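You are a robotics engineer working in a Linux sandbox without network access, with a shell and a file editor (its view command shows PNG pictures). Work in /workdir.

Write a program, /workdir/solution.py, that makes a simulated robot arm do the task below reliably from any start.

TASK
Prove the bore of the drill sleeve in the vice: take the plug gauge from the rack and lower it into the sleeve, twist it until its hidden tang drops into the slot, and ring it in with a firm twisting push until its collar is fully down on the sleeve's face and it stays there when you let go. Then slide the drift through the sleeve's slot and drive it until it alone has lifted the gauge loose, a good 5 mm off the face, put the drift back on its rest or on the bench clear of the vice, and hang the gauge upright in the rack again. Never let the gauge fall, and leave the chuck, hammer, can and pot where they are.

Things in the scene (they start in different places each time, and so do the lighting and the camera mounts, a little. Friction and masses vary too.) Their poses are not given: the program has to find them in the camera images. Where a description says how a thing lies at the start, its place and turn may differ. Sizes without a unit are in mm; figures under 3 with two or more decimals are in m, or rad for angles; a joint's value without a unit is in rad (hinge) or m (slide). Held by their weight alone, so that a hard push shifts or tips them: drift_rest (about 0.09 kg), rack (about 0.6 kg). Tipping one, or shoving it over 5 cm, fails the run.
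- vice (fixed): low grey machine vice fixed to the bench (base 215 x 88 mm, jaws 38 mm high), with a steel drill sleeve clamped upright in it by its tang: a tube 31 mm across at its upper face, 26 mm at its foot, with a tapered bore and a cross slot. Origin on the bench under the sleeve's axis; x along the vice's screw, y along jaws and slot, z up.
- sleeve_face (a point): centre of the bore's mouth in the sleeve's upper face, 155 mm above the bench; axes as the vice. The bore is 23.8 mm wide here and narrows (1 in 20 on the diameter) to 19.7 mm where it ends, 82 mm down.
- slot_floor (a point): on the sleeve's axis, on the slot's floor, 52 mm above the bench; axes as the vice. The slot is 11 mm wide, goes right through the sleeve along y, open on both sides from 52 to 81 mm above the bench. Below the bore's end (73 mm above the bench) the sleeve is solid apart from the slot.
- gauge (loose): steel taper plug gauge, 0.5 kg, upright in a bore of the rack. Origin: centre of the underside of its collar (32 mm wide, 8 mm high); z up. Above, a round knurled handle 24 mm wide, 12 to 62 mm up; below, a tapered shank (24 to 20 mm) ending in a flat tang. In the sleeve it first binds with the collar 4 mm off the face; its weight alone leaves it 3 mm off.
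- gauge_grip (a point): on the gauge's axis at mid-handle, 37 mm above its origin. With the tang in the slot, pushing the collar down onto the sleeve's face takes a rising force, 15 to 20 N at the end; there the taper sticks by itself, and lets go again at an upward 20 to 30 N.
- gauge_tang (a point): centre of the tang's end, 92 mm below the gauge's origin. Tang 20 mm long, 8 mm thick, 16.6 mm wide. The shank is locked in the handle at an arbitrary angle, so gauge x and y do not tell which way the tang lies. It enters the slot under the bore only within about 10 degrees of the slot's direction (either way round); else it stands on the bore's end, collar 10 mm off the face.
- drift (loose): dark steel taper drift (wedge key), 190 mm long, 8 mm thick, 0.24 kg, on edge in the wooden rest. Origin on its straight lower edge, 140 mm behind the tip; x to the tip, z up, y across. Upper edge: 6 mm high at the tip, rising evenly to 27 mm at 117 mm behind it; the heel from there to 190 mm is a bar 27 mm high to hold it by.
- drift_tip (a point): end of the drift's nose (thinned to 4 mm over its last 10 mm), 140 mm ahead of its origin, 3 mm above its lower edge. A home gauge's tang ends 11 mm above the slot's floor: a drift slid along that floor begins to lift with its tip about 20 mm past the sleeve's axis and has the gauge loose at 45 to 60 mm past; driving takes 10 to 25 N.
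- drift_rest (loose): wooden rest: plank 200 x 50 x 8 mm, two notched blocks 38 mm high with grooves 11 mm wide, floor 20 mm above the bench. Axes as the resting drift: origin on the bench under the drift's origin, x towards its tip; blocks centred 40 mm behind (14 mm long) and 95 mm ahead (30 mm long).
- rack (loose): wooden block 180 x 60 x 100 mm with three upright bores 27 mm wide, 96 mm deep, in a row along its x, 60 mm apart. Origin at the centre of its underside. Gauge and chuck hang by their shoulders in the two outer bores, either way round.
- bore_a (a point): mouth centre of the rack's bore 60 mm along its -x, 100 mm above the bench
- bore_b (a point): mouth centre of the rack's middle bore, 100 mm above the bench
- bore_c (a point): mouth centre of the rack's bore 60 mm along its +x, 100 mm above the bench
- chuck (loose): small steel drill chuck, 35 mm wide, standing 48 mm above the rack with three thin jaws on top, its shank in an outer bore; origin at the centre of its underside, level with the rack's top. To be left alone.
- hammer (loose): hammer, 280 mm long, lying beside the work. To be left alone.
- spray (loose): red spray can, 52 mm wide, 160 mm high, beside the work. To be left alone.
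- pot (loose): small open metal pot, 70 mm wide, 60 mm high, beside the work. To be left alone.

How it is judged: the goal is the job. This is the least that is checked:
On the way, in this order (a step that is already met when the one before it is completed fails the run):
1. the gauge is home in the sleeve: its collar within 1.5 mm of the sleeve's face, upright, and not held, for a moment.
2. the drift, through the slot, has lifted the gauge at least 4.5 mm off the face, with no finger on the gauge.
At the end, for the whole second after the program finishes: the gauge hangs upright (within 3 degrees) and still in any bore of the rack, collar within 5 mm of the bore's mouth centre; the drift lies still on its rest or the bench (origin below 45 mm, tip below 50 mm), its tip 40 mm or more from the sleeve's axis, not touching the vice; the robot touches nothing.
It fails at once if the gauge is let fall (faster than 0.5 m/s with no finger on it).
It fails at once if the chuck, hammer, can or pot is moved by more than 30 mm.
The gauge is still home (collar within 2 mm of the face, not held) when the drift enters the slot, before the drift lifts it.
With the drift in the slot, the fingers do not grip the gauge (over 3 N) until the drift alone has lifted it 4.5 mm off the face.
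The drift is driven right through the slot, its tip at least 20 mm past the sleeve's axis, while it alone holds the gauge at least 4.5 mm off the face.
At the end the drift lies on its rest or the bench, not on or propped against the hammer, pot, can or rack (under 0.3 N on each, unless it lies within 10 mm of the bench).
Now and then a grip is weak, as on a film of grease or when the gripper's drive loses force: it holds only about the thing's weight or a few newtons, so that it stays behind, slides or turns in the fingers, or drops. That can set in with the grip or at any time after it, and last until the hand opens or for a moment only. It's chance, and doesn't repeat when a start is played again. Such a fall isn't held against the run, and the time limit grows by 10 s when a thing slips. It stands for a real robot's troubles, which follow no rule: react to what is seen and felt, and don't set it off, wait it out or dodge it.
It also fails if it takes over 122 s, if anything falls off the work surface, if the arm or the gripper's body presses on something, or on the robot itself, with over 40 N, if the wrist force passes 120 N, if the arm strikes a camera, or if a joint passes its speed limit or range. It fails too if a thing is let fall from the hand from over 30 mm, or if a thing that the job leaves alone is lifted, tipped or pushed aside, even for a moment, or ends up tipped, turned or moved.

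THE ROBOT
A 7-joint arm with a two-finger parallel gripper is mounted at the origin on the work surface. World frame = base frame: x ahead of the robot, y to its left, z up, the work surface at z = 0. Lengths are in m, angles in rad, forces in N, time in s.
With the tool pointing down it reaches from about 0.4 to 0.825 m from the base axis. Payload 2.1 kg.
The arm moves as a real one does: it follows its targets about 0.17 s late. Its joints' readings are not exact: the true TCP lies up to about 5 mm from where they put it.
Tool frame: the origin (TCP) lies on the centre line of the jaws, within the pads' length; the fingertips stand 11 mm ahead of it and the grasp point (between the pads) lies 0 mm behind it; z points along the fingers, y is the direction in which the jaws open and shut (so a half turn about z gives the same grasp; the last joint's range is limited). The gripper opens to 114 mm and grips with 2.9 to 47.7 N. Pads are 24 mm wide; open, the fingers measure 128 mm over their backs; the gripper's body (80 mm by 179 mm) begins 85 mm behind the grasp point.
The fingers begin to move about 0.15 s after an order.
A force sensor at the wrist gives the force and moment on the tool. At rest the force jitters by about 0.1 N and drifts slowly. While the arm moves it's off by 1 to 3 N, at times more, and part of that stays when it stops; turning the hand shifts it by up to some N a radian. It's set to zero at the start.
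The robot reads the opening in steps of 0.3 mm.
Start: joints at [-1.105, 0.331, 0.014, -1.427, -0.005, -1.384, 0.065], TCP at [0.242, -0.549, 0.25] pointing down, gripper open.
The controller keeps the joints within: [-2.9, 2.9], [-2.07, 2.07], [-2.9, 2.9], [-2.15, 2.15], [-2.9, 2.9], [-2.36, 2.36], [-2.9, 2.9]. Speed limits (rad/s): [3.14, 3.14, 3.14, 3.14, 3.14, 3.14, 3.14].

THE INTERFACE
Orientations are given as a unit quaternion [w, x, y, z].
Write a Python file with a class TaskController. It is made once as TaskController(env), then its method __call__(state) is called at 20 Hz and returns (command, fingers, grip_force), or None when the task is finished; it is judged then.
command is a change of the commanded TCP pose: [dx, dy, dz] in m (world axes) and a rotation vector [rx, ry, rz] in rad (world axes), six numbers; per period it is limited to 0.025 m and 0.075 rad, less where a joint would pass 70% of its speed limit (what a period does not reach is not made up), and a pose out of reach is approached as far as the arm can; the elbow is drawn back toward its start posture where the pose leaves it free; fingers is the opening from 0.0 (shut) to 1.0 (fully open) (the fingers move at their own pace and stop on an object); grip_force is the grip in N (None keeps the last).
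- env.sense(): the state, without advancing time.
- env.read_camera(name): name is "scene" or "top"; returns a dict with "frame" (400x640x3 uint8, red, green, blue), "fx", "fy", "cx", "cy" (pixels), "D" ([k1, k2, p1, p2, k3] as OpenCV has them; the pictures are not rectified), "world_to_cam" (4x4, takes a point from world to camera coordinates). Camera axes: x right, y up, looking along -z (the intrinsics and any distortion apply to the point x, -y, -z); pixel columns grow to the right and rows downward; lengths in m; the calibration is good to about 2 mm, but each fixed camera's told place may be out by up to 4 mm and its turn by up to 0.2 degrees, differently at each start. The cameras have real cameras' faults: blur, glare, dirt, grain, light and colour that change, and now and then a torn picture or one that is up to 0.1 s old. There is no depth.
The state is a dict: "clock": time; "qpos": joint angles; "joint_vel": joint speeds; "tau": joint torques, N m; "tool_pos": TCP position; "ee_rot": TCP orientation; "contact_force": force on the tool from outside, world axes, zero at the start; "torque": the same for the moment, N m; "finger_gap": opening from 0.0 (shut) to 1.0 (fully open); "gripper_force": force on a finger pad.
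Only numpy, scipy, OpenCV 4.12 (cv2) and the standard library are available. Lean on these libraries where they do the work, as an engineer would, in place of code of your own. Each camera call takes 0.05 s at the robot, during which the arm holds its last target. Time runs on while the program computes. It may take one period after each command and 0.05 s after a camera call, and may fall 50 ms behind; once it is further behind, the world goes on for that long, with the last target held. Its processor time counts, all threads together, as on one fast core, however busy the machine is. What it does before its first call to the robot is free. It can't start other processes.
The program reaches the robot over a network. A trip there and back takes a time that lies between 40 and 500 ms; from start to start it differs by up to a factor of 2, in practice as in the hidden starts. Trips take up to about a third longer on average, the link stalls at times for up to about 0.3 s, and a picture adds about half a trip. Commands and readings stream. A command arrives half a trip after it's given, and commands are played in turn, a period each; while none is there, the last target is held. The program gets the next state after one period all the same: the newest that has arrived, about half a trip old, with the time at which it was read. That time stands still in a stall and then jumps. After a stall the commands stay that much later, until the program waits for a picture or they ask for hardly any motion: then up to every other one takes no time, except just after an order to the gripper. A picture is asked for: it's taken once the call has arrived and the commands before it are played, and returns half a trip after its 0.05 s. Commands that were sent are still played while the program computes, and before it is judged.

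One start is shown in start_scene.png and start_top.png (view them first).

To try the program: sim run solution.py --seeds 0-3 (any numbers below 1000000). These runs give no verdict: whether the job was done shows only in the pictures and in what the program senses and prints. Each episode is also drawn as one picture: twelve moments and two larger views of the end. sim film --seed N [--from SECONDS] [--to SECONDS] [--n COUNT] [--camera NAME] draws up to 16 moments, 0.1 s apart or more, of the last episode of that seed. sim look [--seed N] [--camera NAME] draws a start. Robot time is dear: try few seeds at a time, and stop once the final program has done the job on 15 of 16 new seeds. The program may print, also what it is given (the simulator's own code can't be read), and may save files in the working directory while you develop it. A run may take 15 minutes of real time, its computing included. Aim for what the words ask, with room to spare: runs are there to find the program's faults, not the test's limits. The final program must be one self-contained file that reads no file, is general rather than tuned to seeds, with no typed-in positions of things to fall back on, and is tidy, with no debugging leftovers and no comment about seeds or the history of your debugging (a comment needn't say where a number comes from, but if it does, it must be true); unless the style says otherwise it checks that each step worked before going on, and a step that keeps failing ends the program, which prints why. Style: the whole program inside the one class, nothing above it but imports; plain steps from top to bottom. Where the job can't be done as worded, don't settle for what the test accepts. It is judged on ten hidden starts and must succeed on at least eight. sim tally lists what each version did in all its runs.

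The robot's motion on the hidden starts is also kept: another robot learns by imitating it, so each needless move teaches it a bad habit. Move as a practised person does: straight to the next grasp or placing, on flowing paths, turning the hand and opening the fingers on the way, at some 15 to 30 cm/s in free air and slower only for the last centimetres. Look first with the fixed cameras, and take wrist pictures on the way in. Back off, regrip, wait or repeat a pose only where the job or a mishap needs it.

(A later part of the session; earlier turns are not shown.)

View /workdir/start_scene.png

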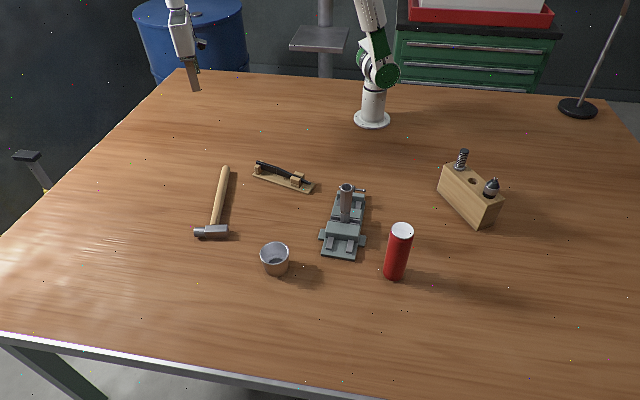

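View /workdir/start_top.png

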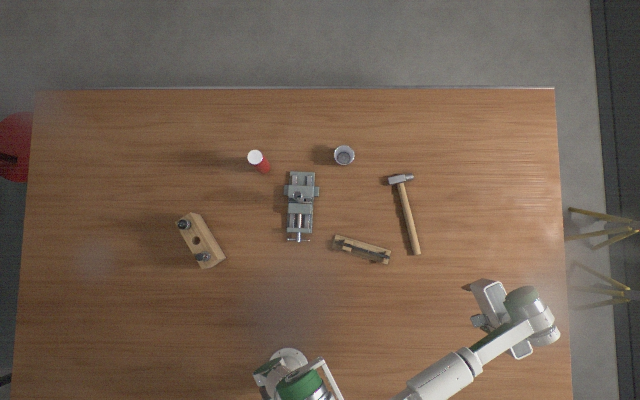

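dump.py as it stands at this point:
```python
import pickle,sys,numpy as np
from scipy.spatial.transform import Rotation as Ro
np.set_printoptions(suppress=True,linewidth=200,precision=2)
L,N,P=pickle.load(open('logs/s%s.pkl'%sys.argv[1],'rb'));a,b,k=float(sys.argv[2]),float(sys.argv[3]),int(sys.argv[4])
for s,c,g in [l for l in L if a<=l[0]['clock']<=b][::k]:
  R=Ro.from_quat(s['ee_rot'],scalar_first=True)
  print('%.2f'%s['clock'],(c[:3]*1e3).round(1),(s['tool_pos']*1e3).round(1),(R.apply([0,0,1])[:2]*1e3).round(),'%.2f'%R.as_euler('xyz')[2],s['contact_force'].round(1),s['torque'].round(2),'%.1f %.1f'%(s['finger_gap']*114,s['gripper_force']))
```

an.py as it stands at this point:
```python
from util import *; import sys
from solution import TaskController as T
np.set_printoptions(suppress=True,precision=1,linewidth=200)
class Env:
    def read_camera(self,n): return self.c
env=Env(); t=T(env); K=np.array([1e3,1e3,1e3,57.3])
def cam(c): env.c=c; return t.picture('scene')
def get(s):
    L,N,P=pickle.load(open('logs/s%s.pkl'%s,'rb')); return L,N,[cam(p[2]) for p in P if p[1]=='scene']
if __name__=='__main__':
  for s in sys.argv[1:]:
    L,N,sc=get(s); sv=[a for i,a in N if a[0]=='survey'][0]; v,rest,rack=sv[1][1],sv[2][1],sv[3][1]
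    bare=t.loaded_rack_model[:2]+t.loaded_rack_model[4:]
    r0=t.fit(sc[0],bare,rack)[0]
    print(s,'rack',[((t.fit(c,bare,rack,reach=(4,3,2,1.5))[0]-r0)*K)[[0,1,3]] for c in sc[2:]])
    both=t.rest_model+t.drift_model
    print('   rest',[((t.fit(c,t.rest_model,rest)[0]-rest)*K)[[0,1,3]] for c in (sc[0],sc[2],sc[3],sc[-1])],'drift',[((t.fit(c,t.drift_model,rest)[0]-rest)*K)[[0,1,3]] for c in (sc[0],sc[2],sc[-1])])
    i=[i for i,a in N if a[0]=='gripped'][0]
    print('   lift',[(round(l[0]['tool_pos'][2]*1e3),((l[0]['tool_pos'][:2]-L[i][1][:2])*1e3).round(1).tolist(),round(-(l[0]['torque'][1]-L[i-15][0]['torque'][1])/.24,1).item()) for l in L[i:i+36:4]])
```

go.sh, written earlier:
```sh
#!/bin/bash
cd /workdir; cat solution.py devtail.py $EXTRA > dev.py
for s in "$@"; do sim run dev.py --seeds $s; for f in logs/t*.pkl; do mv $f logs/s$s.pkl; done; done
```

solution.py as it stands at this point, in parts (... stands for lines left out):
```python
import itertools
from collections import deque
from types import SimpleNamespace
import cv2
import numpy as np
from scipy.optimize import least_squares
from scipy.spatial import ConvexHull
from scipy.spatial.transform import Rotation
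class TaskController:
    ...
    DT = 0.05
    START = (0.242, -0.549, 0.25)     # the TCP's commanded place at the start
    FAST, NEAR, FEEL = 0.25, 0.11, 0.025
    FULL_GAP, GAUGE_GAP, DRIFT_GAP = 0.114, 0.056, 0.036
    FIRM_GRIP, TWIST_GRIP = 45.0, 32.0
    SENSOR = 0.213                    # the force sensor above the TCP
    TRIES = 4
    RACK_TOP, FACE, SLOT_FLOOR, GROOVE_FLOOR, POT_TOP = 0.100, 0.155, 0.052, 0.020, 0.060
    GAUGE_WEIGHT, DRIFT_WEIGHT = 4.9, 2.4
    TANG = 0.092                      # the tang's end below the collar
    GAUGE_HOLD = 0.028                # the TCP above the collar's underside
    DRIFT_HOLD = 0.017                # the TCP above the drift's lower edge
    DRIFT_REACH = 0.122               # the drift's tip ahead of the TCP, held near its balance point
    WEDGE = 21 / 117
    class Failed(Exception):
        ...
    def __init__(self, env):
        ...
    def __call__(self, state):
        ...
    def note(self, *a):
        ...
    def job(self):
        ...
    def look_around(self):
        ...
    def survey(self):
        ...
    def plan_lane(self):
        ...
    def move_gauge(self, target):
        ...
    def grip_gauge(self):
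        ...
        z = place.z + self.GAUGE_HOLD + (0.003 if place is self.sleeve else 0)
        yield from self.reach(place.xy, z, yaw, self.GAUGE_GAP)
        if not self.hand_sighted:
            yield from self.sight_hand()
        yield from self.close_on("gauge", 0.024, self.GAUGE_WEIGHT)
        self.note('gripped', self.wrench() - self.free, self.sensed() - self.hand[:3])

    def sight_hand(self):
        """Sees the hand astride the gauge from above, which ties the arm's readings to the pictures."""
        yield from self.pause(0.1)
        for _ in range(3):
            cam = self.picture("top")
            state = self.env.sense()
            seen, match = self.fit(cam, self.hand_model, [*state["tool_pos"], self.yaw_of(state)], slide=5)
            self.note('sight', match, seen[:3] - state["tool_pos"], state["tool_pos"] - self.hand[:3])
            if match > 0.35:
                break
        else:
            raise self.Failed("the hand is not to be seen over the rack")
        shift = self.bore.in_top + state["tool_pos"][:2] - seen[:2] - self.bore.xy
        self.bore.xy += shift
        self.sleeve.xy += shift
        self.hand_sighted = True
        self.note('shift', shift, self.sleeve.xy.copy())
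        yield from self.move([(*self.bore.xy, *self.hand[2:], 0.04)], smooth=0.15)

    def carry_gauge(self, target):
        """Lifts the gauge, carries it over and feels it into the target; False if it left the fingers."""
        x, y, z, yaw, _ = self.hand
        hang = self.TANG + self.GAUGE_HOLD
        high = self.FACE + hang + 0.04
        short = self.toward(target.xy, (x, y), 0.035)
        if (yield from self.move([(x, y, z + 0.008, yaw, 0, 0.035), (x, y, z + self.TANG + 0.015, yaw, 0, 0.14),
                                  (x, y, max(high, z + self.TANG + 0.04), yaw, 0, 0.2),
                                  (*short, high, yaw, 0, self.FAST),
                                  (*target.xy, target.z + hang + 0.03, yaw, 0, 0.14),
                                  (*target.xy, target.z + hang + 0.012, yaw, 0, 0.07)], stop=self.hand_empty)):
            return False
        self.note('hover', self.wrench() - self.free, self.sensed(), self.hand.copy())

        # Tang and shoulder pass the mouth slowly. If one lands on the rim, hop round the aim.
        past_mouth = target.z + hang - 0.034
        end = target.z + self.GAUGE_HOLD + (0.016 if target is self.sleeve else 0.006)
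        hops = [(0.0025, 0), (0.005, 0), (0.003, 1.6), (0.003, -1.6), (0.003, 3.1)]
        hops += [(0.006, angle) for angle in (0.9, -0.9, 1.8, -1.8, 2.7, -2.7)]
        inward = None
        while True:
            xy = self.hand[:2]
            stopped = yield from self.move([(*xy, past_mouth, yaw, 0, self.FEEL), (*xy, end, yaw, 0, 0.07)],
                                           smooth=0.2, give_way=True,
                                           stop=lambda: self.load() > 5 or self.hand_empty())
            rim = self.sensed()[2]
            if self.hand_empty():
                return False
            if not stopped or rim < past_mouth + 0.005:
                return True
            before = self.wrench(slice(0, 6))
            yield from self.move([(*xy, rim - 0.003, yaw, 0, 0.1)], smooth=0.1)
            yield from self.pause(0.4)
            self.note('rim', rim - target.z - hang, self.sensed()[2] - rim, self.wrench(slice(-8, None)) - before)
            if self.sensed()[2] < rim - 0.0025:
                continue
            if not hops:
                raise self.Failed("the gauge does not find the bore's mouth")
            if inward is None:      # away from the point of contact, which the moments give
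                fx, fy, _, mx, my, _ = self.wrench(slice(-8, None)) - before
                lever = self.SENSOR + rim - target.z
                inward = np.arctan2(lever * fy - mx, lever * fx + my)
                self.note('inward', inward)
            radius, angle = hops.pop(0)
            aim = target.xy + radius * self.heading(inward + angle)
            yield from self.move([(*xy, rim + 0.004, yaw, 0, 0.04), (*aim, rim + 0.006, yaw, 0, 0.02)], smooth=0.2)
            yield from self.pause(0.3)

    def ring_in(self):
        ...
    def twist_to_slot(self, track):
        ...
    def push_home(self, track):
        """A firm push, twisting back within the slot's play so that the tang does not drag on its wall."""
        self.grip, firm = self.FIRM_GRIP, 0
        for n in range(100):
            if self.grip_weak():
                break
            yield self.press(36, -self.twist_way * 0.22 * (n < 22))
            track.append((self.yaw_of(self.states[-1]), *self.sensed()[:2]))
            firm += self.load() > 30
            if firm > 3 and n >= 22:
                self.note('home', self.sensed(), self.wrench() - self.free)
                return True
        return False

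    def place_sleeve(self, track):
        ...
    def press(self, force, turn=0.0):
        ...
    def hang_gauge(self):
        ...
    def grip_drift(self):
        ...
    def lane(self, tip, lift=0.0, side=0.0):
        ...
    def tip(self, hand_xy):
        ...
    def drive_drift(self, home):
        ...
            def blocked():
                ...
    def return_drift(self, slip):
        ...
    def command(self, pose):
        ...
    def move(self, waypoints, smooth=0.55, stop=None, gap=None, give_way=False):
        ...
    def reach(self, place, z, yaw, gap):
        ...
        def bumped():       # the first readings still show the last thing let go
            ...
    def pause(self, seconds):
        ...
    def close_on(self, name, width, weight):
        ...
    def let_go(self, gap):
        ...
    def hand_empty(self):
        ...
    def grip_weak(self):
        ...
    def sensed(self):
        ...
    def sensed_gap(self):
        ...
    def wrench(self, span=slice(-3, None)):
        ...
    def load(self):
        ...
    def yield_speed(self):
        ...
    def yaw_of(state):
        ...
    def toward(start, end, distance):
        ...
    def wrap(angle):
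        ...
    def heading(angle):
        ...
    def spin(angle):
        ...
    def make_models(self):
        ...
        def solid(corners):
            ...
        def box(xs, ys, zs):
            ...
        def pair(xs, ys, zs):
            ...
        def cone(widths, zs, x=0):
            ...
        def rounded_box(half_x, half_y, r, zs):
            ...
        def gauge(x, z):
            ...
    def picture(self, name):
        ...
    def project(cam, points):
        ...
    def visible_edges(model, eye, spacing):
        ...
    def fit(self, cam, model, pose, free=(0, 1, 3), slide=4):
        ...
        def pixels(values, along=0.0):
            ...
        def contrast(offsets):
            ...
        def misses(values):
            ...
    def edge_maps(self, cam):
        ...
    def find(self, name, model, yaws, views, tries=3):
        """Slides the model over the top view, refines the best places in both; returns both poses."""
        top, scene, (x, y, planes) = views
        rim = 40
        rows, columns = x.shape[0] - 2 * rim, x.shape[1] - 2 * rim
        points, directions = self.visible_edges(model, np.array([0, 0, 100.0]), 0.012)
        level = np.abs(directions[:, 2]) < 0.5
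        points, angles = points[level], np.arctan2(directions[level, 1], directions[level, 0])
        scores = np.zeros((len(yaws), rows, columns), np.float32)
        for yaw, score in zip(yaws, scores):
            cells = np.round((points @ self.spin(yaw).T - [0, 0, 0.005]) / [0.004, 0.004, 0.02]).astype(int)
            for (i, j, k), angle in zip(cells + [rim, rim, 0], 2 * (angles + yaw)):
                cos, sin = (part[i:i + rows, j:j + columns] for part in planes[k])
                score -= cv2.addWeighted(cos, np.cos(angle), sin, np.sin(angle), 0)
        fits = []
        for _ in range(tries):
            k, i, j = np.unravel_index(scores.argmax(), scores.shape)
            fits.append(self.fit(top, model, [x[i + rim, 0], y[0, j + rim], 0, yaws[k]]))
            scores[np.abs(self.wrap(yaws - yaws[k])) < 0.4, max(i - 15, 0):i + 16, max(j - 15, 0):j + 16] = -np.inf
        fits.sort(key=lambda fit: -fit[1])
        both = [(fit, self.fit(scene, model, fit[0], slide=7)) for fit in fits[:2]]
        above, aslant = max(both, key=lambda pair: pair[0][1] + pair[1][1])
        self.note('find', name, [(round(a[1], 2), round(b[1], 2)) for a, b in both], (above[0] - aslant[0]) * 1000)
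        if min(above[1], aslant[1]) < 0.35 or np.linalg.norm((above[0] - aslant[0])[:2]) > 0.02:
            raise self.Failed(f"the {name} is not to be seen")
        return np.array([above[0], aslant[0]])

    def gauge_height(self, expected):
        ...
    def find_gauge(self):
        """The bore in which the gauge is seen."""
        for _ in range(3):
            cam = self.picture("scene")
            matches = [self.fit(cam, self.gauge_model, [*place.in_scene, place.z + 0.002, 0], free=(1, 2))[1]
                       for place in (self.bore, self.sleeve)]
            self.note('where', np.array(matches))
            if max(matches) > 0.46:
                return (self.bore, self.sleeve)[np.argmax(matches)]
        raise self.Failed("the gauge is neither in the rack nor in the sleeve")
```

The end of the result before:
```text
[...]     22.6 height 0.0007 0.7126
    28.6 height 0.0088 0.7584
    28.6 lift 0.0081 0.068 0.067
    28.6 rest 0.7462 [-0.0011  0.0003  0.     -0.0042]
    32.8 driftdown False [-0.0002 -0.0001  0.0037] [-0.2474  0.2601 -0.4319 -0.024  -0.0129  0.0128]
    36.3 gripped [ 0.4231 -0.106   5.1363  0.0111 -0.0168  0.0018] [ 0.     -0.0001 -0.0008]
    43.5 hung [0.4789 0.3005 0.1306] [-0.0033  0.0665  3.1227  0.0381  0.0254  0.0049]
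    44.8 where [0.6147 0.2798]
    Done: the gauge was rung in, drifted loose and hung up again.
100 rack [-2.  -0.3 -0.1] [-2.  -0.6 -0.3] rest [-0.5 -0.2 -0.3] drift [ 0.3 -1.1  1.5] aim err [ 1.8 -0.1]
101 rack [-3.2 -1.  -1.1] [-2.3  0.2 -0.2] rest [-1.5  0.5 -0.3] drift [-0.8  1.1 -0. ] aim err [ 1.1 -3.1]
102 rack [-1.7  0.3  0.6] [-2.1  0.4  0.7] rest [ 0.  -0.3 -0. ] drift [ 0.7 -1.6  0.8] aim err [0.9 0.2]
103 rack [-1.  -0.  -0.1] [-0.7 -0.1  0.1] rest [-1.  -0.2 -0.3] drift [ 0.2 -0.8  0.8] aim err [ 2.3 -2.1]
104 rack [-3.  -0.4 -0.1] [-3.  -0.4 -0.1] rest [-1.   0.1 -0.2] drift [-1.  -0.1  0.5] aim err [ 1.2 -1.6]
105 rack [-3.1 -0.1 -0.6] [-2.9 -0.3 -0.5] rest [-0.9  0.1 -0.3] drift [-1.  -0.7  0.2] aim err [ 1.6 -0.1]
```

```bash
cd /workdir; python3 dump.py 100 9.8 12 2; echo; python3 dump.py 102 21.8 23.6 2; echo; python3 dump.py 105 7.6 14.8 3; echo; python3 dump.py 101 6.8 10.4 3
```

```text
9.84 [610.1 348.3 128. ] [609.8 347.7 127.2] [-1. -0.] -1.38 [-0.6  0.2  0.3] [0.04 0.01 0.01] 48.5 0.0
9.94 [610.1 348.3 128. ] [609.8 348.  127.4] [-0. -0.] -1.38 [-0.5  0.2  0.4] [ 0.02  0.01 -0.  ] 35.8 0.0
10.03 [610.1 348.3 128. ] [610.6 348.3 127.5] [2. 1.] -1.38 [ 1.1  0.5 -1.9] [ 0.09 -0.21 -0.01] 23.6 21.7
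10.14 [610.1 348.3 128.4] [610.6 348.1 127.5] [1. 1.] -1.38 [ 0.2  0.3 -0.6] [ 0.07 -0.18 -0.  ] 23.2 44.9
10.24 [610.1 348.3 129.6] [610.6 348.2 127.5] [1. 1.] -1.38 [ 0.4  0.4 -0.7] [ 0.09 -0.21 -0.01] 23.2 44.9
10.33 [610.1 348.3 132.5] [610.5 348.2 127.5] [1. 1.] -1.38 [ 0.6  0.4 -1. ] [ 0.1 -0.3 -0. ] 23.2 44.9
10.44 [610.1 348.3 138.4] [610.7 348.2 127.6] [2. 1.] -1.38 [ 0.9  0.4 -1.1] [ 0.14 -0.41  0.01] 23.2 44.6
10.53 [610.1 348.3 147.8] [610.6 348.2 127.5] [2. 1.] -1.38 [ 1.6  0.5 -1.9] [ 0.17 -0.54  0.  ] 23.2 44.5
10.64 [610.1 348.3 160.2] [610.3 348.1 127.7] [1. 0.] -1.38 [ 2.1  1.  -4.2] [ 0.2  -0.66 -0.  ] 23.2 44.5
10.74 [610.1 348.3 174. ] [609.2 347.6 128.6] [-3. -2.] -1.38 [ 1.2  0.4 -4.1] [ 0.1  -0.49  0.01] 23.2 44.5
10.84 [610.1 348.3 188. ] [609.2 347.7 131. ] [-4. -3.] -1.38 [ 1.6  0.5 -3.8] [ 0.11 -0.53 -0.01] 23.2 44.5
10.94 [610.1 348.3 202. ] [609.3 347.7 137. ] [-5. -3.] -1.38 [ 1.7  0.4 -3.9] [ 0.13 -0.56 -0.01] 23.2 44.5
11.03 [610.1 348.3 216.3] [609.2 347.9 147.1] [-5. -3.] -1.38 [ 1.3  0.3 -3.8] [ 0.09 -0.46 -0.01] 23.2 44.5
11.14 [610.1 348.3 231.7] [608.9 348.7 161.9] [-4. -1.] -1.38 [ 0.3  0.2 -4. ] [ 0.03 -0.27  0.01] 23.2 44.5
11.23 [610.1 348.3 249. ] [608.1 349.8 175.1] [-4. -0.] -1.38 [-0.5  0.5 -2.8] [-0.02 -0.08  0.  ] 21.5 44.2
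11.33 [610.1 348.3 249.7] [609.2 350.4 191.4] [0. 2.] -1.38 [-0.   1.2  0.4] [ 0.03 -0.   -0.  ] 3.1 0.0
11.43 [610.1 348.3 252.8] [609.1 350.2 205.5] [1. 1.] -1.38 [-0.1  0.2  0. ] [0.02 0.   0.01] 0.3 0.0
11.54 [610.1 348.3 257.8] [609.1 349.9 220.8] [0. 1.] -1.38 [-0.2  1.6 -0.3] [0.01 0.01 0.  ] 0.3 0.0
11.64 [610.1 348.3 262.4] [609.3 349.6 236.4] [1. 1.] -1.38 [-1.8  0.6  0.3] [0.   0.01 0.  ] 0.3 0.0
11.74 [610.1 348.3 264.7] [609.8 349.5 246.5] [2. 2.] -1.38 [-0.1  0.2  0.3] [ 0.02  0.01 -0.  ] 2.0 0.0
11.84 [610.1 348.3 265. ] [609.4 348.9 250. ] [0. 0.] -1.38 [-0.7  0.1 -0.1] [ 0.01 -0.    0.  ] 13.0 0.0

21.82 [ 498.8 -223.4   37. ] [ 498.7 -223.5   36.8] [ 0. -0.] 1.69 [ 0.5  0.2 -0.1] [ 0.03 -0.01  0.  ] 32.4 0.0
21.91 [ 498.8 -223.4   37. ] [ 498.5 -223.4   36.6] [-0.  0.] 1.69 [ 0.4 -0.1 -0.2] [ 0.06 -0.   -0.01] 21.2 0.0
22.02 [ 498.8 -223.4   37. ] [ 497.9 -223.3   36.4] [-1.  0.] 1.69 [ 0.1 -0.   1.4] [-0.02 -0.03 -0.01] 7.9 45.1
22.53 [ 498.8 -223.4   37.3] [ 497.8 -223.1   35.9] [-1.  1.] 1.69 [0.7 0.1 0.1] [ 0.06  0.02 -0.01] 7.9 7.1
22.63 [ 498.8 -223.4   38. ] [ 497.9 -223.2   35.9] [-1.  1.] 1.69 [ 0.7  0.2 -0.5] [ 0.06  0.   -0.01] 7.9 7.1
22.73 [ 498.8 -223.4   40. ] [ 497.8 -223.2   36. ] [-2.  1.] 1.69 [ 0.6  0.2 -0.8] [ 0.05  0.01 -0.01] 7.9 7.1
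22.83 [ 498.8 -223.4   39.6] [ 497.8 -223.2   36.2] [-2.  1.] 1.69 [ 0.4  0.3 -0.8] [ 0.06  0.   -0.  ] 7.9 7.1
22.93 [ 498.8 -223.4   37.6] [ 497.9 -223.3   36.5] [-2.  1.] 1.69 [ 0.6  0.1 -0.8] [ 0.06 -0.   -0.  ] 7.9 7.1
23.02 [ 498.8 -223.4   35.7] [ 497.9 -223.3   36.8] [-2.  1.] 1.69 [ 0.3  0.1 -0.5] [ 0.03  0.02 -0.01] 7.9 7.1
23.13 [ 498.8 -223.4   35. ] [ 497.9 -223.4   37.4] [-3.  1.] 1.69 [ 0.4  0.1 -0.7] [ 0.04  0.01 -0.01] 7.9 7.1
23.23 [ 498.8 -223.4   35. ] [ 497.9 -223.4   37.7] [-3.  1.] 1.69 [ 0.4 -0.  -0.6] [ 0.03  0.01 -0.01] 7.9 7.1
23.33 [ 498.8 -223.4   35. ] [ 497.9 -223.4   37.7] [-3.  1.] 1.69 [ 0.4 -0.1 -0.8] [ 0.03  0.02 -0.01] 7.9 7.1
23.43 [ 498.8 -223.4   35. ] [ 498.2 -223.6   37.6] [-1.  0.] 1.69 [-0.3 -0.1  0.8] [ 0.07  0.17 -0.  ] 7.9 7.1
23.52 [ 498.8 -223.4   35.3] [ 498.9 -224.    36.9] [ 1. -0.] 1.69 [-0.3 -0.1  0.7] [ 0.06  0.16 -0.01] 7.9 7.1

7.63 [479.  300.5 128. ] [479.  299.7 127.2] [-1. -1.] -1.34 [ 0.5  0.1 -0.1] [0.01 0.   0.03] 41.3 0.0
7.78 [479.  300.5 128. ] [479.7 299.7 127.9] [2. 1.] -1.34 [0.2 0.8 3. ] [ 0.16 -0.18 -0.  ] 23.2 44.9
7.93 [479.  300.5 128.8] [479.7 299.8 127.8] [2. 0.] -1.34 [ 1.4 -0.3 -1. ] [-0.02 -0.27  0.  ] 23.2 44.9
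8.08 [479.  300.5 132.5] [479.8 299.9 127.9] [ 2. -0.] -1.34 [ 1.3 -0.3 -0.9] [-0.04 -0.31 -0.  ] 23.2 44.9
8.23 [479.  300.5 142.7] [479.7 299.9 127.9] [ 2. -1.] -1.34 [ 1.8 -0.1 -1.8] [ 0.01 -0.41  0.  ] 23.2 44.9
8.38 [479.  300.5 160.2] [478.9 300.  128.2] [ 0. -1.] -1.34 [ 2.9  0.2 -5.7] [ 0.09 -0.61  0.01] 23.2 44.9
8.53 [479.  300.5 181. ] [476.8 300.6 131.3] [-7. -2.] -1.34 [ 2.3  0.3 -6.2] [ 0.05 -0.35  0.04] 23.2 44.9
8.68 [479.  300.5 202. ] [476.8 300.6 143.8] [-7. -2.] -1.34 [ 0.4 -0.2 -4.9] [ 0.01 -0.09  0.02] 23.2 44.9
8.83 [479.  300.5 223.8] [476.8 303.1 163.4] [-3. -1.] -1.34 [ 2.1  0.1 -4.8] [-0.11 -0.22  0.02] 23.2 44.9
8.98 [479.  300.5 249. ] [477.5 302.6 184.9] [-1.  1.] -1.34 [ 1.2  0.  -4.9] [ 0.03 -0.07  0.03] 23.2 45.0
9.13 [479.  300.2 277.6] [477.9 301.3 206. ] [-1. -0.] -1.34 [-0.  -0.2 -5.3] [ 0.01 -0.    0.01] 23.2 45.0
9.28 [479.8 293.3 302.1] [478.3 301.  228.8] [-1.  0.] -1.34 [ 0.2  0.  -4.9] [ 0.02 -0.01  0.  ] 23.2 45.0
9.43 [482.5 270.1 313.4] [478.2 301.  254.8] [-1.  0.] -1.34 [ 1.9  1.4 -5. ] [ 0.02 -0.01  0.02] 23.2 45.0
9.58 [486.6 234.9 315. ] [478.1 300.3 282.5] [-0.  1.] -1.34 [ 0.7  0.2 -5. ] [ 0.03 -0.02  0.03] 23.2 45.0
9.73 [490.9 197.6 315. ] [478.4 291.2 303.5] [0. 3.] -1.33 [ 0.4  1.3 -3.4] [0.21 0.03 0.03] 23.2 45.0
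9.88 [495.2 160.4 315. ] [483.5 263.9 314.4] [3. 2.] -1.33 [ 0.8 -0.  -3.7] [0.04 0.03 0.03] 23.2 45.0
10.03 [499.5 123.1 315. ] [488.5 228.4 317.3] [4. 2.] -1.34 [ 1.5  0.5 -4.7] [0.02 0.01 0.04] 23.2 45.0
10.18 [503.8  85.9 315. ] [492.9 191.1 317.6] [4. 1.] -1.33 [ 0.  -0.1 -4.6] [0.   0.   0.01] 23.2 45.0
10.33 [508.1  48.7 315. ] [497.4 153.7 317.6] [4. 1.] -1.33 [ 0.5 -0.4 -3.9] [0.   0.02 0.02] 23.2 45.0
10.48 [512.1  14.1 314.1] [501.8 116.4 317.7] [4. 1.] -1.33 [-0.1  0.3 -3.7] [0.01 0.   0.02] 23.2 45.0
10.63 [515.2 -12.7 310.6] [506.1  79.1 317.7] [5. 1.] -1.33 [ 0.1 -1.1 -5.2] [0.03 0.   0.02] 23.2 45.0
10.78 [517.  -28.8 304. ] [508.9  41.9 317.9] [5. 1.] -1.33 [ 0.4 -0.3 -4.9] [-0.02 -0.01  0.02] 23.2 45.0
10.93 [517.7 -34.6 295.5] [511.2   6.7 315.4] [ 3. -1.] -1.34 [-0.2 -0.5 -4.9] [-0.15 -0.    0.01] 23.2 45.0
11.08 [517.8 -35.2 289. ] [513.9 -17.9 311.6] [ 3. -1.] -1.34 [-0.1 -0.1 -4.5] [-0.08  0.02  0.01] 23.2 45.0
11.12 [517.8 -35.2 287.1] [514.7 -22.6 310.2] [ 4. -1.] -1.34 [ 0.1  0.2 -5. ] [-0.08  0.01  0.04] 23.2 45.0
11.38 [517.8 -35.2 286.8] [517.6 -34.6 296.2] [2. 0.] -1.34 [ 0.3 -0.6 -4.3] [-0.11  0.03  0.01] 23.2 45.0
11.53 [517.8 -35.2 283.9] [516.9 -35.4 293.4] [-2.  0.] -1.34 [ 0.4 -0.3 -4.4] [-0.02  0.02  0.03] 23.2 45.0
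11.68 [517.8 -35.2 280.1] [518.8 -35.2 290.6] [4. 0.] -1.34 [ 0.7  0.  -4.5] [ 0.02 -0.05  0.01] 23.2 45.0
11.83 [517.8 -35.2 276.4] [517.5 -35.1 287.4] [-0.  0.] -1.34 [ 0.4  0.2 -5.3] [0.04 0.02 0.04] 23.2 45.0
11.98 [517.8 -35.2 272.6] [518.1 -35.3 286.3] [1. 0.] -1.34 [ 0.5  0.3 -4.8] [0.02 0.   0.02] 23.2 45.0
12.13 [517.8 -35.2 268.9] [517.9 -35.3 284.2] [ 0. -0.] -1.34 [ 0.6  0.1 -4.7] [ 0.02 -0.01  0.02] 23.2 45.0
12.28 [517.8 -35.2 265.1] [517.7 -35.4 281. ] [ 0. -0.] -1.34 [ 0.3 -0.  -4.4] [0.   0.01 0.02] 23.2 45.0
12.43 [517.8 -35.2 261.4] [517.6 -35.4 277.6] [ 1. -0.] -1.34 [ 0.6  0.  -4.6] [ 0.   -0.    0.02] 23.2 45.0
12.58 [517.8 -35.2 257.6] [517.6 -35.4 273.9] [ 1. -0.] -1.34 [ 0.5 -0.  -4.5] [0.01 0.01 0.04] 23.2 45.0
12.73 [517.8 -35.2 253.9] [517.6 -35.4 270. ] [ 0. -0.] -1.34 [ 0.5  0.1 -4.6] [0.03 0.01 0.03] 23.2 45.0
12.88 [517.8 -35.2 250.1] [517.6 -35.4 266.2] [ 0. -0.] -1.34 [ 0.3  0.3 -4.7] [ 0.01 -0.01  0.01] 23.2 45.0
13.03 [517.8 -35.3 246.4] [517.6 -35.4 262.4] [ 0. -0.] -1.34 [ 0.3  0.  -4.9] [ 0.01 -0.01  0.01] 23.2 45.0
13.18 [517.8 -35.3 242.6] [517.6 -35.4 258.6] [ 0. -0.] -1.34 [ 0.1  0.1 -4.4] [ 0.01 -0.02  0.01] 23.2 45.0
13.33 [517.8 -35.3 235.1] [517.7 -35.4 254.9] [ 0. -0.] -1.34 [ 0.7 -0.4 -4.7] [ 0.01 -0.06  0.02] 23.2 45.0
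13.48 [517.9 -35.3 224.6] [518.  -35.3 251.3] [ 1. -0.] -1.34 [ 0.7 -0.1 -4.3] [ 0.01 -0.16  0.02] 23.2 45.0
13.63 [517.9 -35.3 214.1] [518.  -35.4 247.6] [ 1. -0.] -1.34 [ 1.3 -0.1 -3.6] [-0.01 -0.22  0.01] 23.2 45.0
13.78 [518.  -35.3 203.6] [518.1 -35.4 243.8] [ 1. -0.] -1.34 [ 1.6  0.1 -4.4] [ 0.02 -0.31  0.01] 23.2 45.0
13.93 [518.1 -35.3 199. ] [518.2 -35.4 237.8] [ 2. -0.] -1.34 [ 1.7  0.4 -3.7] [ 0.   -0.37  0.03] 23.2 45.0
14.08 [518.2 -35.3 197.1] [518.3 -35.5 228.3] [ 2. -1.] -1.34 [ 2.1 -0.3 -3.9] [ 0.   -0.52  0.01] 23.2 45.0
14.23 [518.4 -35.3 195.2] [518.5 -35.3 218. ] [ 2. -1.] -1.34 [ 2.3 -0.1 -3.8] [ 0.   -0.68  0.01] 23.2 45.0
14.38 [518.6 -35.3 193.3] [518.7 -35.1 207.7] [ 2. -1.] -1.34 [ 3.3 -0.  -3.5] [-0.06 -0.82  0.02] 23.2 45.0
14.53 [518.9 -35.3 191.4] [518.9 -35.2 200.7] [ 2. -1.] -1.34 [ 3.8 -0.3 -3.9] [-0.02 -0.99 -0.01] 23.6 32.0
14.68 [519.1 -35.3 195.5] [519.  -35.2 199.5] [ 3. -1.] -1.34 [ 2.  -0.   4.1] [ 0.   -0.62 -0.01] 23.6 32.0

6.84 [595.3 135.  142.7] [583.3 117.5 208.8] [-2. -1.] -1.76 [1.1 0.5 1.7] [0.   0.03 0.04] 56.0 0.0
6.98 [595.3 135.  131.8] [590.8 133.  195.8] [-1.  1.] -1.75 [ 0.5  1.1 -0.9] [0.04 0.01 0.01] 56.0 0.0
7.14 [595.3 135.  128.2] [595.8 135.1 175.9] [3. 1.] -1.76 [ 0.5 -0.3  0.5] [0.01 0.02 0.02] 56.0 0.0
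7.29 [595.3 135.  128. ] [596.  132.  155.4] [ 1. -2.] -1.76 [0.4 0.9 0.2] [0.02 0.02 0.03] 56.0 0.0
7.97 [594.5 136.6 128. ] [593.9 138.2 127.1] [-1.  1.] -1.75 [ 0.9  0.3 -0.2] [0.   0.03 0.04] 56.0 0.0
8.12 [594.  137.6 128. ] [594.2 136.4 127.1] [-1. -0.] -1.75 [0.9 0.3 0.2] [-0.01  0.01  0.03] 56.0 0.0
8.28 [594.  137.6 128. ] [594.4 134.9 127. ] [-1. -0.] -1.76 [ 1.2  0.3 -0.1] [0.01 0.01 0.03] 56.0 0.0
8.43 [594.  137.6 128. ] [594.  133.8 126.9] [-2. -1.] -1.76 [ 1.4  0.7 -0.2] [0.01 0.03 0.04] 56.0 0.0
8.57 [594.  137.6 128. ] [593.3 135.8 127. ] [-2. -1.] -1.76 [1.  0.5 0.1] [-0.    0.03  0.02] 53.9 0.0
8.72 [594.  137.6 128. ] [593.1 139.3 127.3] [-0.  0.] -1.75 [ 0.9  0.2 -0.1] [0.01 0.02 0.03] 35.8 0.0
8.88 [594.  137.6 128.1] [594.6 138.6 127.4] [2. 2.] -1.75 [ 2.5  1.5 -1.6] [ 0.24 -0.36  0.02] 23.2 44.9
9.03 [594.  137.6 129.6] [594.6 138.5 127.5] [3. 0.] -1.75 [ 3.1  0.9 -1.8] [ 0.06 -0.52  0.05] 23.2 44.9
9.17 [594.  137.6 135. ] [594.4 138.4 127.4] [2. 1.] -1.75 [ 3.5  1.1 -2.3] [ 0.14 -0.61  0.02] 23.2 44.9
9.32 [594.  137.6 147.8] [593.9 137.9 127.5] [0. 0.] -1.76 [ 3.2  1.4 -3.6] [ 0.18 -0.6   0.01] 23.2 44.9
9.47 [594.  137.6 167. ] [592.3 136.9 127.6] [-4. -1.] -1.76 [ 2.3  0.4 -5.5] [ 0.07 -0.37  0.03] 23.2 44.9
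9.62 [594.  137.6 188. ] [592.2 136.3 130.7] [-8. -2.] -1.76 [ 1.8  0.2 -5.7] [ 0.11 -0.27  0.03] 23.2 44.9
9.78 [594.  137.6 209.1] [592.2 136.5 142.6] [-8. -2.] -1.76 [ 1.3 -0.1 -4.5] [ 0.05 -0.04  0.02] 23.2 44.9
9.93 [594.  137.6 231.7] [593.1 136.9 162.2] [-4. -1.] -1.76 [ 1.3  0.3 -4.4] [ 0.04 -0.02  0.01] 23.2 44.9
10.07 [594.  137.6 258.3] [593.6 137.3 183.8] [-1. -0.] -1.76 [ 0.9  0.1 -4.9] [0.05 0.   0.03] 23.2 44.9
10.22 [593.3 136.4 286.8] [593.7 137.4 205.1] [-0. -0.] -1.76 [ 1.8  0.3 -5.5] [0.04 0.   0.03] 23.2 44.9
10.38 [587.7 126.1 307.4] [593.6 137.4 227.6] [-1. -0.] -1.76 [ 0.7  0.3 -5.4] [ 0.04 -0.    0.01] 23.2 44.9
```

```bash
cd /workdir; python3 - <<'E'
s=open('solution.py').read()
def rep(a,b):
    global s
    assert s.count(a)==1,a
    s=s.replace(a,b)
a=s.index("    def sight_hand");b=s.index("    def carry_gauge")
s=s[:a]+'''    def sight_hand(self):
        """Sees the hand astride the gauge from above, which ties the arm's readings to the pictures."""
        self.hand_sighted = True
        yield from self.pause(0.2)
        for _ in range(3):
            cam = self.picture("top")
            state = self.env.sense()
            seen, match = self.fit(cam, self.hand_model, [*state["tool_pos"], self.yaw_of(state)], slide=5)
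            shift = self.bore.in_top + state["tool_pos"][:2] - seen[:2] + self.SIGHT_TRIM - self.bore.xy
            self.note('sight', match, seen[:3] - state["tool_pos"], state["tool_pos"] - self.hand[:3])
            if match > 0.35 and np.linalg.norm(shift) < 0.012:
                break
        else:
            print("The hand is not clearly seen; going by the first pictures alone.")
            return
        self.bore.xy += shift
        self.sleeve.xy += shift
        self.note('shift', shift, self.sleeve.xy.copy())
        yield from self.move([(*self.bore.xy, *self.hand[2:], 0.04)], smooth=0.15)

'''+s[b:]
rep("    TRIES = 4\n","    SIGHT_TRIM = (0.0013, -0.0006)    # mean difference between the hand as sighted and as felt in the sleeve\n    TRIES = 4\n")
rep('''        short = self.toward(target.xy, (x, y), 0.035)
''','''        along_pads = self.heading(yaw)      # the pads centre the gauge only the other way
        centre = target.xy + along_pads * ((self.sensed()[:2] - self.gauge_in.xy) @ along_pads)
        short = self.toward(centre, (x, y), 0.035)
''')
rep("(*target.xy, target.z + hang + 0.03, yaw","(*centre, target.z + hang + 0.03, yaw")
rep("(*target.xy, target.z + hang + 0.012, yaw","(*centre, target.z + hang + 0.012, yaw")
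rep("aim = target.xy + radius","aim = centre + radius")
rep('''            yield self.press(36, -self.twist_way * 0.22 * (n < 22))
''','''            dragging = -self.twist_way * (self.wrench() - self.free)[5] > 0.25
            yield self.press(38, -self.twist_way * 0.3 * (dragging or n < 12))
''')
rep('''            firm += self.load() > 30
            if firm > 3 and n >= 22:''','''            firm += self.load() > 31 and not dragging
            if firm > 3:''')
rep('''            matches = [self.fit(cam, self.gauge_model, [*place.in_scene, place.z + 0.002, 0], free=(1, 2))[1]
                       for place in (self.bore, self.sleeve)]
''','''            matches = [np.mean([self.fit(cam, model, [*place.in_scene, place.z + 0.002, 0], free=(1, 2))[1]
                                for model in (self.gauge_model, self.handle_top_model)])
                       for place in (self.bore, self.sleeve)]
''')
rep("aslant[1]) < 0.35","aslant[1]) < 0.3")
open('solution.py','w').write(s)
E
cat > a5.py <<'E'
from an import *
for s in sys.argv[1:]:
    L,N,sc=get(s); sv=[a for i,a in N if a[0]=='survey'][0]; v,rest,rack=sv[1][1],sv[2][1],sv[3][1]
    b=rack+np.r_[.06*t.heading(rack[3]),.102,0]; b[3]=0; v=v+[0,0,.157,0]; v[3]=0
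    m=lambda c,p:round(float(np.mean([t.fit(c,k,p,(1,2))[1] for k in (t.gauge_model,t.handle_top_model)])),2)
    print(s,'present',m(sc[0],b),m(sc[-1],b),m(sc[-3],v),'absent',m(sc[0],v),m(sc[-1],v),m(sc[-3],b))
E
python3 a5.py 16 4 11 100 101 102 103 104 105
cat > faultA.py <<'E'

_B2=TaskController
class TaskController(_B2):
    def carry_gauge(self,target):
        e=np.array([.0045,-.002]) if target is self.sleeve else np.array([-.002,.0055])
        target.xy+=e
        r=yield from super().carry_gauge(target)
        target.xy-=e
        return r
    def drive_drift(self,home):
        self.sleeve.xy+=[.0055,0]
        r=yield from super().drive_drift(home)
        return r
    def return_drift(self,slip):
        self.drift_pick[0]+=.003
        yield from super().return_drift(slip)
        self.sleeve.xy-=[.0055,0]
E
cat > faultB.py <<'E'

_B2=TaskController
class TaskController(_B2):
    weak=False; n1=0; n2=0; n3=0
    def __call__(self,s):
        if self.weak or getattr(self,'mask',0)>0:
            self.mask=14 if self.weak else self.mask-1
            s=dict(s,gripper_force=45. if s['gripper_force']>1 else 0.)
        r=super().__call__(s)
        if self.gap>0: self.weak=False
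        if r is not None and self.weak: r=(r[0],r[1],2.9)
        return r
    def twist_to_slot(self,track):
        self.n1+=1; self.weak=self.n1==1
        return (yield from super().twist_to_slot(track))
    def push_home(self,track):
        self.n2+=1
        if self.n2==1:
            track.append((self.hand[3],*self.sensed()[:2])); 
            yield self.command(self.hand); return True
        return (yield from super().push_home(track))
    def tip(self,xy):
        if self.n3==0: self.n3=1; self.weak=True
        return super().tip(xy)
    def lane(self,tip,lift=0.,side=0.):
        if tip>.03 and self.n3==0: self.n3=1; self.weak=True
        return super().lane(tip,lift,side)
E
EXTRA=faultA.py ./go.sh 103 | grep -v -e '1 run' -e printed ; cp logs/s103.pkl logs/sA.pkl;  EXTRA=faultB.py ./go.sh 104 | grep -v -e '1 run' -e printed; cp logs/s104.pkl logs/sB.pkl
```

```text
16 present 0.57 0.56 0.7 absent 0.21 0.2 0.23
4 present 0.65 0.73 0.77 absent 0.3 0.31 0.67
11 present 0.72 0.74 0.73 absent 0.26 0.26 0.27
100 present 0.69 0.64 0.69 absent 0.46 0.53 0.52
101 present 0.72 0.62 0.74 absent 0.26 0.25 0.67
102 present 0.67 0.75 0.72 absent 0.23 0.25 0.31
103 present 0.74 0.67 0.73 absent 0.23 0.22 0.66
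104 present 0.71 0.74 0.76 absent 0.2 0.23 0.27
105 present 0.69 0.69 0.68 absent 0.25 0.21 0.26
seed 103: ran (108.21 s, 1.3 s of it while the program computed)
  peaks (forces smoothed over 0.04 s; joint_speed as a share of its limit): {'wrist_N': 35.71, 'joint_speed': 0.66}
    6.4 sight 0.5495 [0.0019 0.0047 0.    ] [-0.002  -0.0009 -0.0018]
    6.4 shift [-0.0014 -0.0007] [0.6027 0.0744]
    7.5 gripped [-0.0679  0.1322  4.8394  0.0036 -0.0104 -0.0102] [ 0.0002  0.0001 -0.0002]
    10.4 hover [ 0.1948 -0.1507  0.757  -0.0372 -0.0415 -0.0081] [0.608  0.0741 0.2959] [ 0.6072  0.0725  0.287  -1.7221  0.    ]
    13.9 stand [0.6047 0.073  0.1931] [-5.6307  0.69    5.6184  0.2088  1.3539 -0.0001]
    17.6 caught [0.6044 0.0737 0.1859] 3.23
    19.0 home [0.6044 0.0741 0.1827] [-10.4241   2.3051  39.0967   0.2356   2.7043   0.0307]
    19.0 axis [0.6042 0.0732] [ 0.0001 -0.0019]
    23.4 height -0.001 0.818
    29.9 height 0.0026 0.7078
    29.9 height 0.0028 0.7006
    29.9 height 0.0025 0.6989
    29.9 lift 0.0036 0.0567 0.067
    29.9 rest 0.7404 [-0.001  -0.0003  0.     -0.0031]
    34.7 driftdown True [-0.0003 -0.0002  0.0174] [ 0.1886 -0.1018  4.0684  0.1541 -0.023  -0.0042]
    36.7 driftdown True [ 0.0005 -0.0005  0.0135] [-0.1002  0.1164  5.2112  0.1934 -0.0182 -0.0017]
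    39.1 driftdown False [-0.0002 -0.0002  0.0033] [ 0.1184 -0.028   0.0209 -0.0239 -0.0054  0.0038]
    The drift did not lift the gauge; taking a new grip.
    40.8 height -0.0007 0.763
    44.4 blocked -0.0341 [ 0.8945 -6.232  -1.8093 -1.4814 -0.2876  0.0687]
    46.5 blocked -0.0335 [ 1.3478 -6.2465  2.1469 -1.0101 -0.2057  0.0314]
    48.6 blocked -0.0336 [ 0.8269 -6.0612  0.979  -1.0476 -0.0938  0.1042]
    50.7 blocked -0.0335 [ 0.8934 -6.4266  2.873  -1.0391 -0.0887  0.1271]
    52.7 blocked -0.0337 [ 0.4342 -6.1433  2.36   -0.9281 -0.0154  0.1669]
    54.7 blocked -0.0337 [ 0.5738 -6.2738  0.644  -1.1565 -0.1623  0.0872]
    54.7 rest 0.659 [-0.0009 -0.0003  0.     -0.0083]
    57.9 driftdown True [-0.0006 -0.0004  0.0205] [ 0.2317  0.0093  6.5137  0.2932 -0.0061 -0.0025]
    59.8 driftdown True [ 0.0005 -0.0005  0.0143] [ 0.6034 -0.2727  4.3521  0.1587 -0.0508 -0.0267]
    62.2 driftdown False [-0.0002 -0.0002  0.0044] [ 0.0637 -0.1128  0.6798 -0.0834 -0.0359 -0.0023]
    The drift did not lift the gauge; taking a new grip.
    63.6 height -0.0009 0.8079
    67.2 blocked -0.0348 [ 1.9409 -6.4622 -1.2238 -1.5702 -0.3882  0.0441]
    69.0 blocked -0.0344 [ 1.08   -6.4884  2.4713 -0.962  -0.147   0.0626]
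    71.0 blocked -0.0345 [ 1.299  -5.9873  1.4304 -0.978  -0.1492  0.0596]
    72.9 blocked -0.0345 [ 0.541  -6.9044  2.5341 -1.033  -0.048   0.1388]
    74.9 blocked -0.0345 [ 0.6784 -6.7299  2.6286 -1.0355 -0.0342  0.1725]
    76.9 blocked -0.0344 [ 0.8031 -6.7685  0.8619 -1.2346 -0.1145  0.1306]
    76.9 rest 0.6593 [-0.001   0.0004  0.     -0.0093]
    80.1 driftdown True [-0.0004 -0.0003  0.0193] [ 0.2134 -0.2287  6.5621  0.3131 -0.0051 -0.0026]
    82.0 driftdown True [ 0.0005 -0.0006  0.0141] [ 0.5062 -0.4881  6.9073  0.2966 -0.0651 -0.0383]
    84.4 driftdown False [-0.0002 -0.0001  0.0033] [-0.2069 -0.2821 -0.0885 -0.0957 -0.0049 -0.0038]
    The drift did not lift the gauge; taking a new grip.
    85.8 height -0.001 0.8224
    89.3 blocked -0.0364 [ 1.2026 -6.1398 -1.176  -1.4683 -0.3319  0.0299]
    91.1 blocked -0.036 [ 1.1148 -6.3256  2.612  -0.9675 -0.1292  0.0742]
    93.1 blocked -0.036 [ 1.7015 -6.4326  1.5194 -1.1332 -0.255   0.0242]
    95.1 blocked -0.0361 [ 0.4311 -6.7338  2.5086 -1.0215 -0.0588  0.1335]
    97.1 blocked -0.036 [ 0.7664 -6.332   2.4642 -1.0043 -0.0368  0.1618]
    99.1 blocked -0.036 [ 0.8719 -6.6181  1.0891 -1.1947 -0.1235  0.1256]
    99.1 rest 0.6563 [-0.001   0.0004  0.     -0.0085]
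    102.2 driftdown True [-0.0005 -0.0003  0.0199] [ 0.2559 -0.1612  4.1063  0.1272 -0.0262  0.0007]
    104.1 driftdown True [ 0.0007 -0.0006  0.0153] [ 0.268  -0.2695  5.2671  0.2288 -0.0438 -0.0089]
    106.5 driftdown False [-0.0002 -0.0002  0.0033] [-0.0037  0.0948  0.3292 -0.0792 -0.0255  0.0148]
    The drift did not lift the gauge; taking a new grip.
    Stopped at 106.7 s: the gauge could not be rung in and drifted loose.
seed 103 drawn, picture: /workdir/pics/film_39_103.png
seed 104: ran (34.69 s, 1.22 s of it while the program computed)
  peaks (forces smoothed over 0.04 s; joint_speed as a share of its limit): {'wrist_N': 19.01, 'joint_speed': 0.42}
    6.8 sight 0.602 [-0.0052  0.002   0.    ] [-0.0018 -0.0014 -0.0018]
    6.8 shift [ 0.0022 -0.0022] [ 0.5662 -0.0698]
    7.9 gripped [ 0.8196  0.2896  3.863  -0.0099 -0.0775 -0.0003] [ 0.0012 -0.001  -0.0004]
    11.9 hover [-0.0186  0.0777  0.4325 -0.0607 -0.0334 -0.0071] [ 0.5668 -0.0708  0.2941] [ 0.5664 -0.071   0.287  -1.4205  0.    ]
    15.4 stand [ 0.5665 -0.0718  0.193 ] [-0.0828 -0.7893  5.5225 -0.1417  0.0026 -0.0024]
    19.1 caught [ 0.5668 -0.0705  0.1766] 2.355
    19.1 axis [ 0.5665 -0.0707] [ 0.0025 -0.0031]
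    22.8 height -0.0001 0.785
    27.1 blocked 0.0175 [ 0.307   1.0837  1.3929  0.0564 -0.01    0.0094]
    27.4 height -0.0002 0.7087
    27.4 height -0.0003 0.7539
    27.4 height -0.0003 0.7599
    27.4 lift -0.0001 0.0189 0.067
    27.4 rest 0.5276 [-0.001   0.0003  0.     -0.0051]
    The drift slipped from the fingers.
    The drift did not lift the gauge; taking a new grip.
    Stopped at 33.2 s: the drift is not between the fingers.
seed 104 drawn, picture: /workdir/pics/film_40_104.png
```

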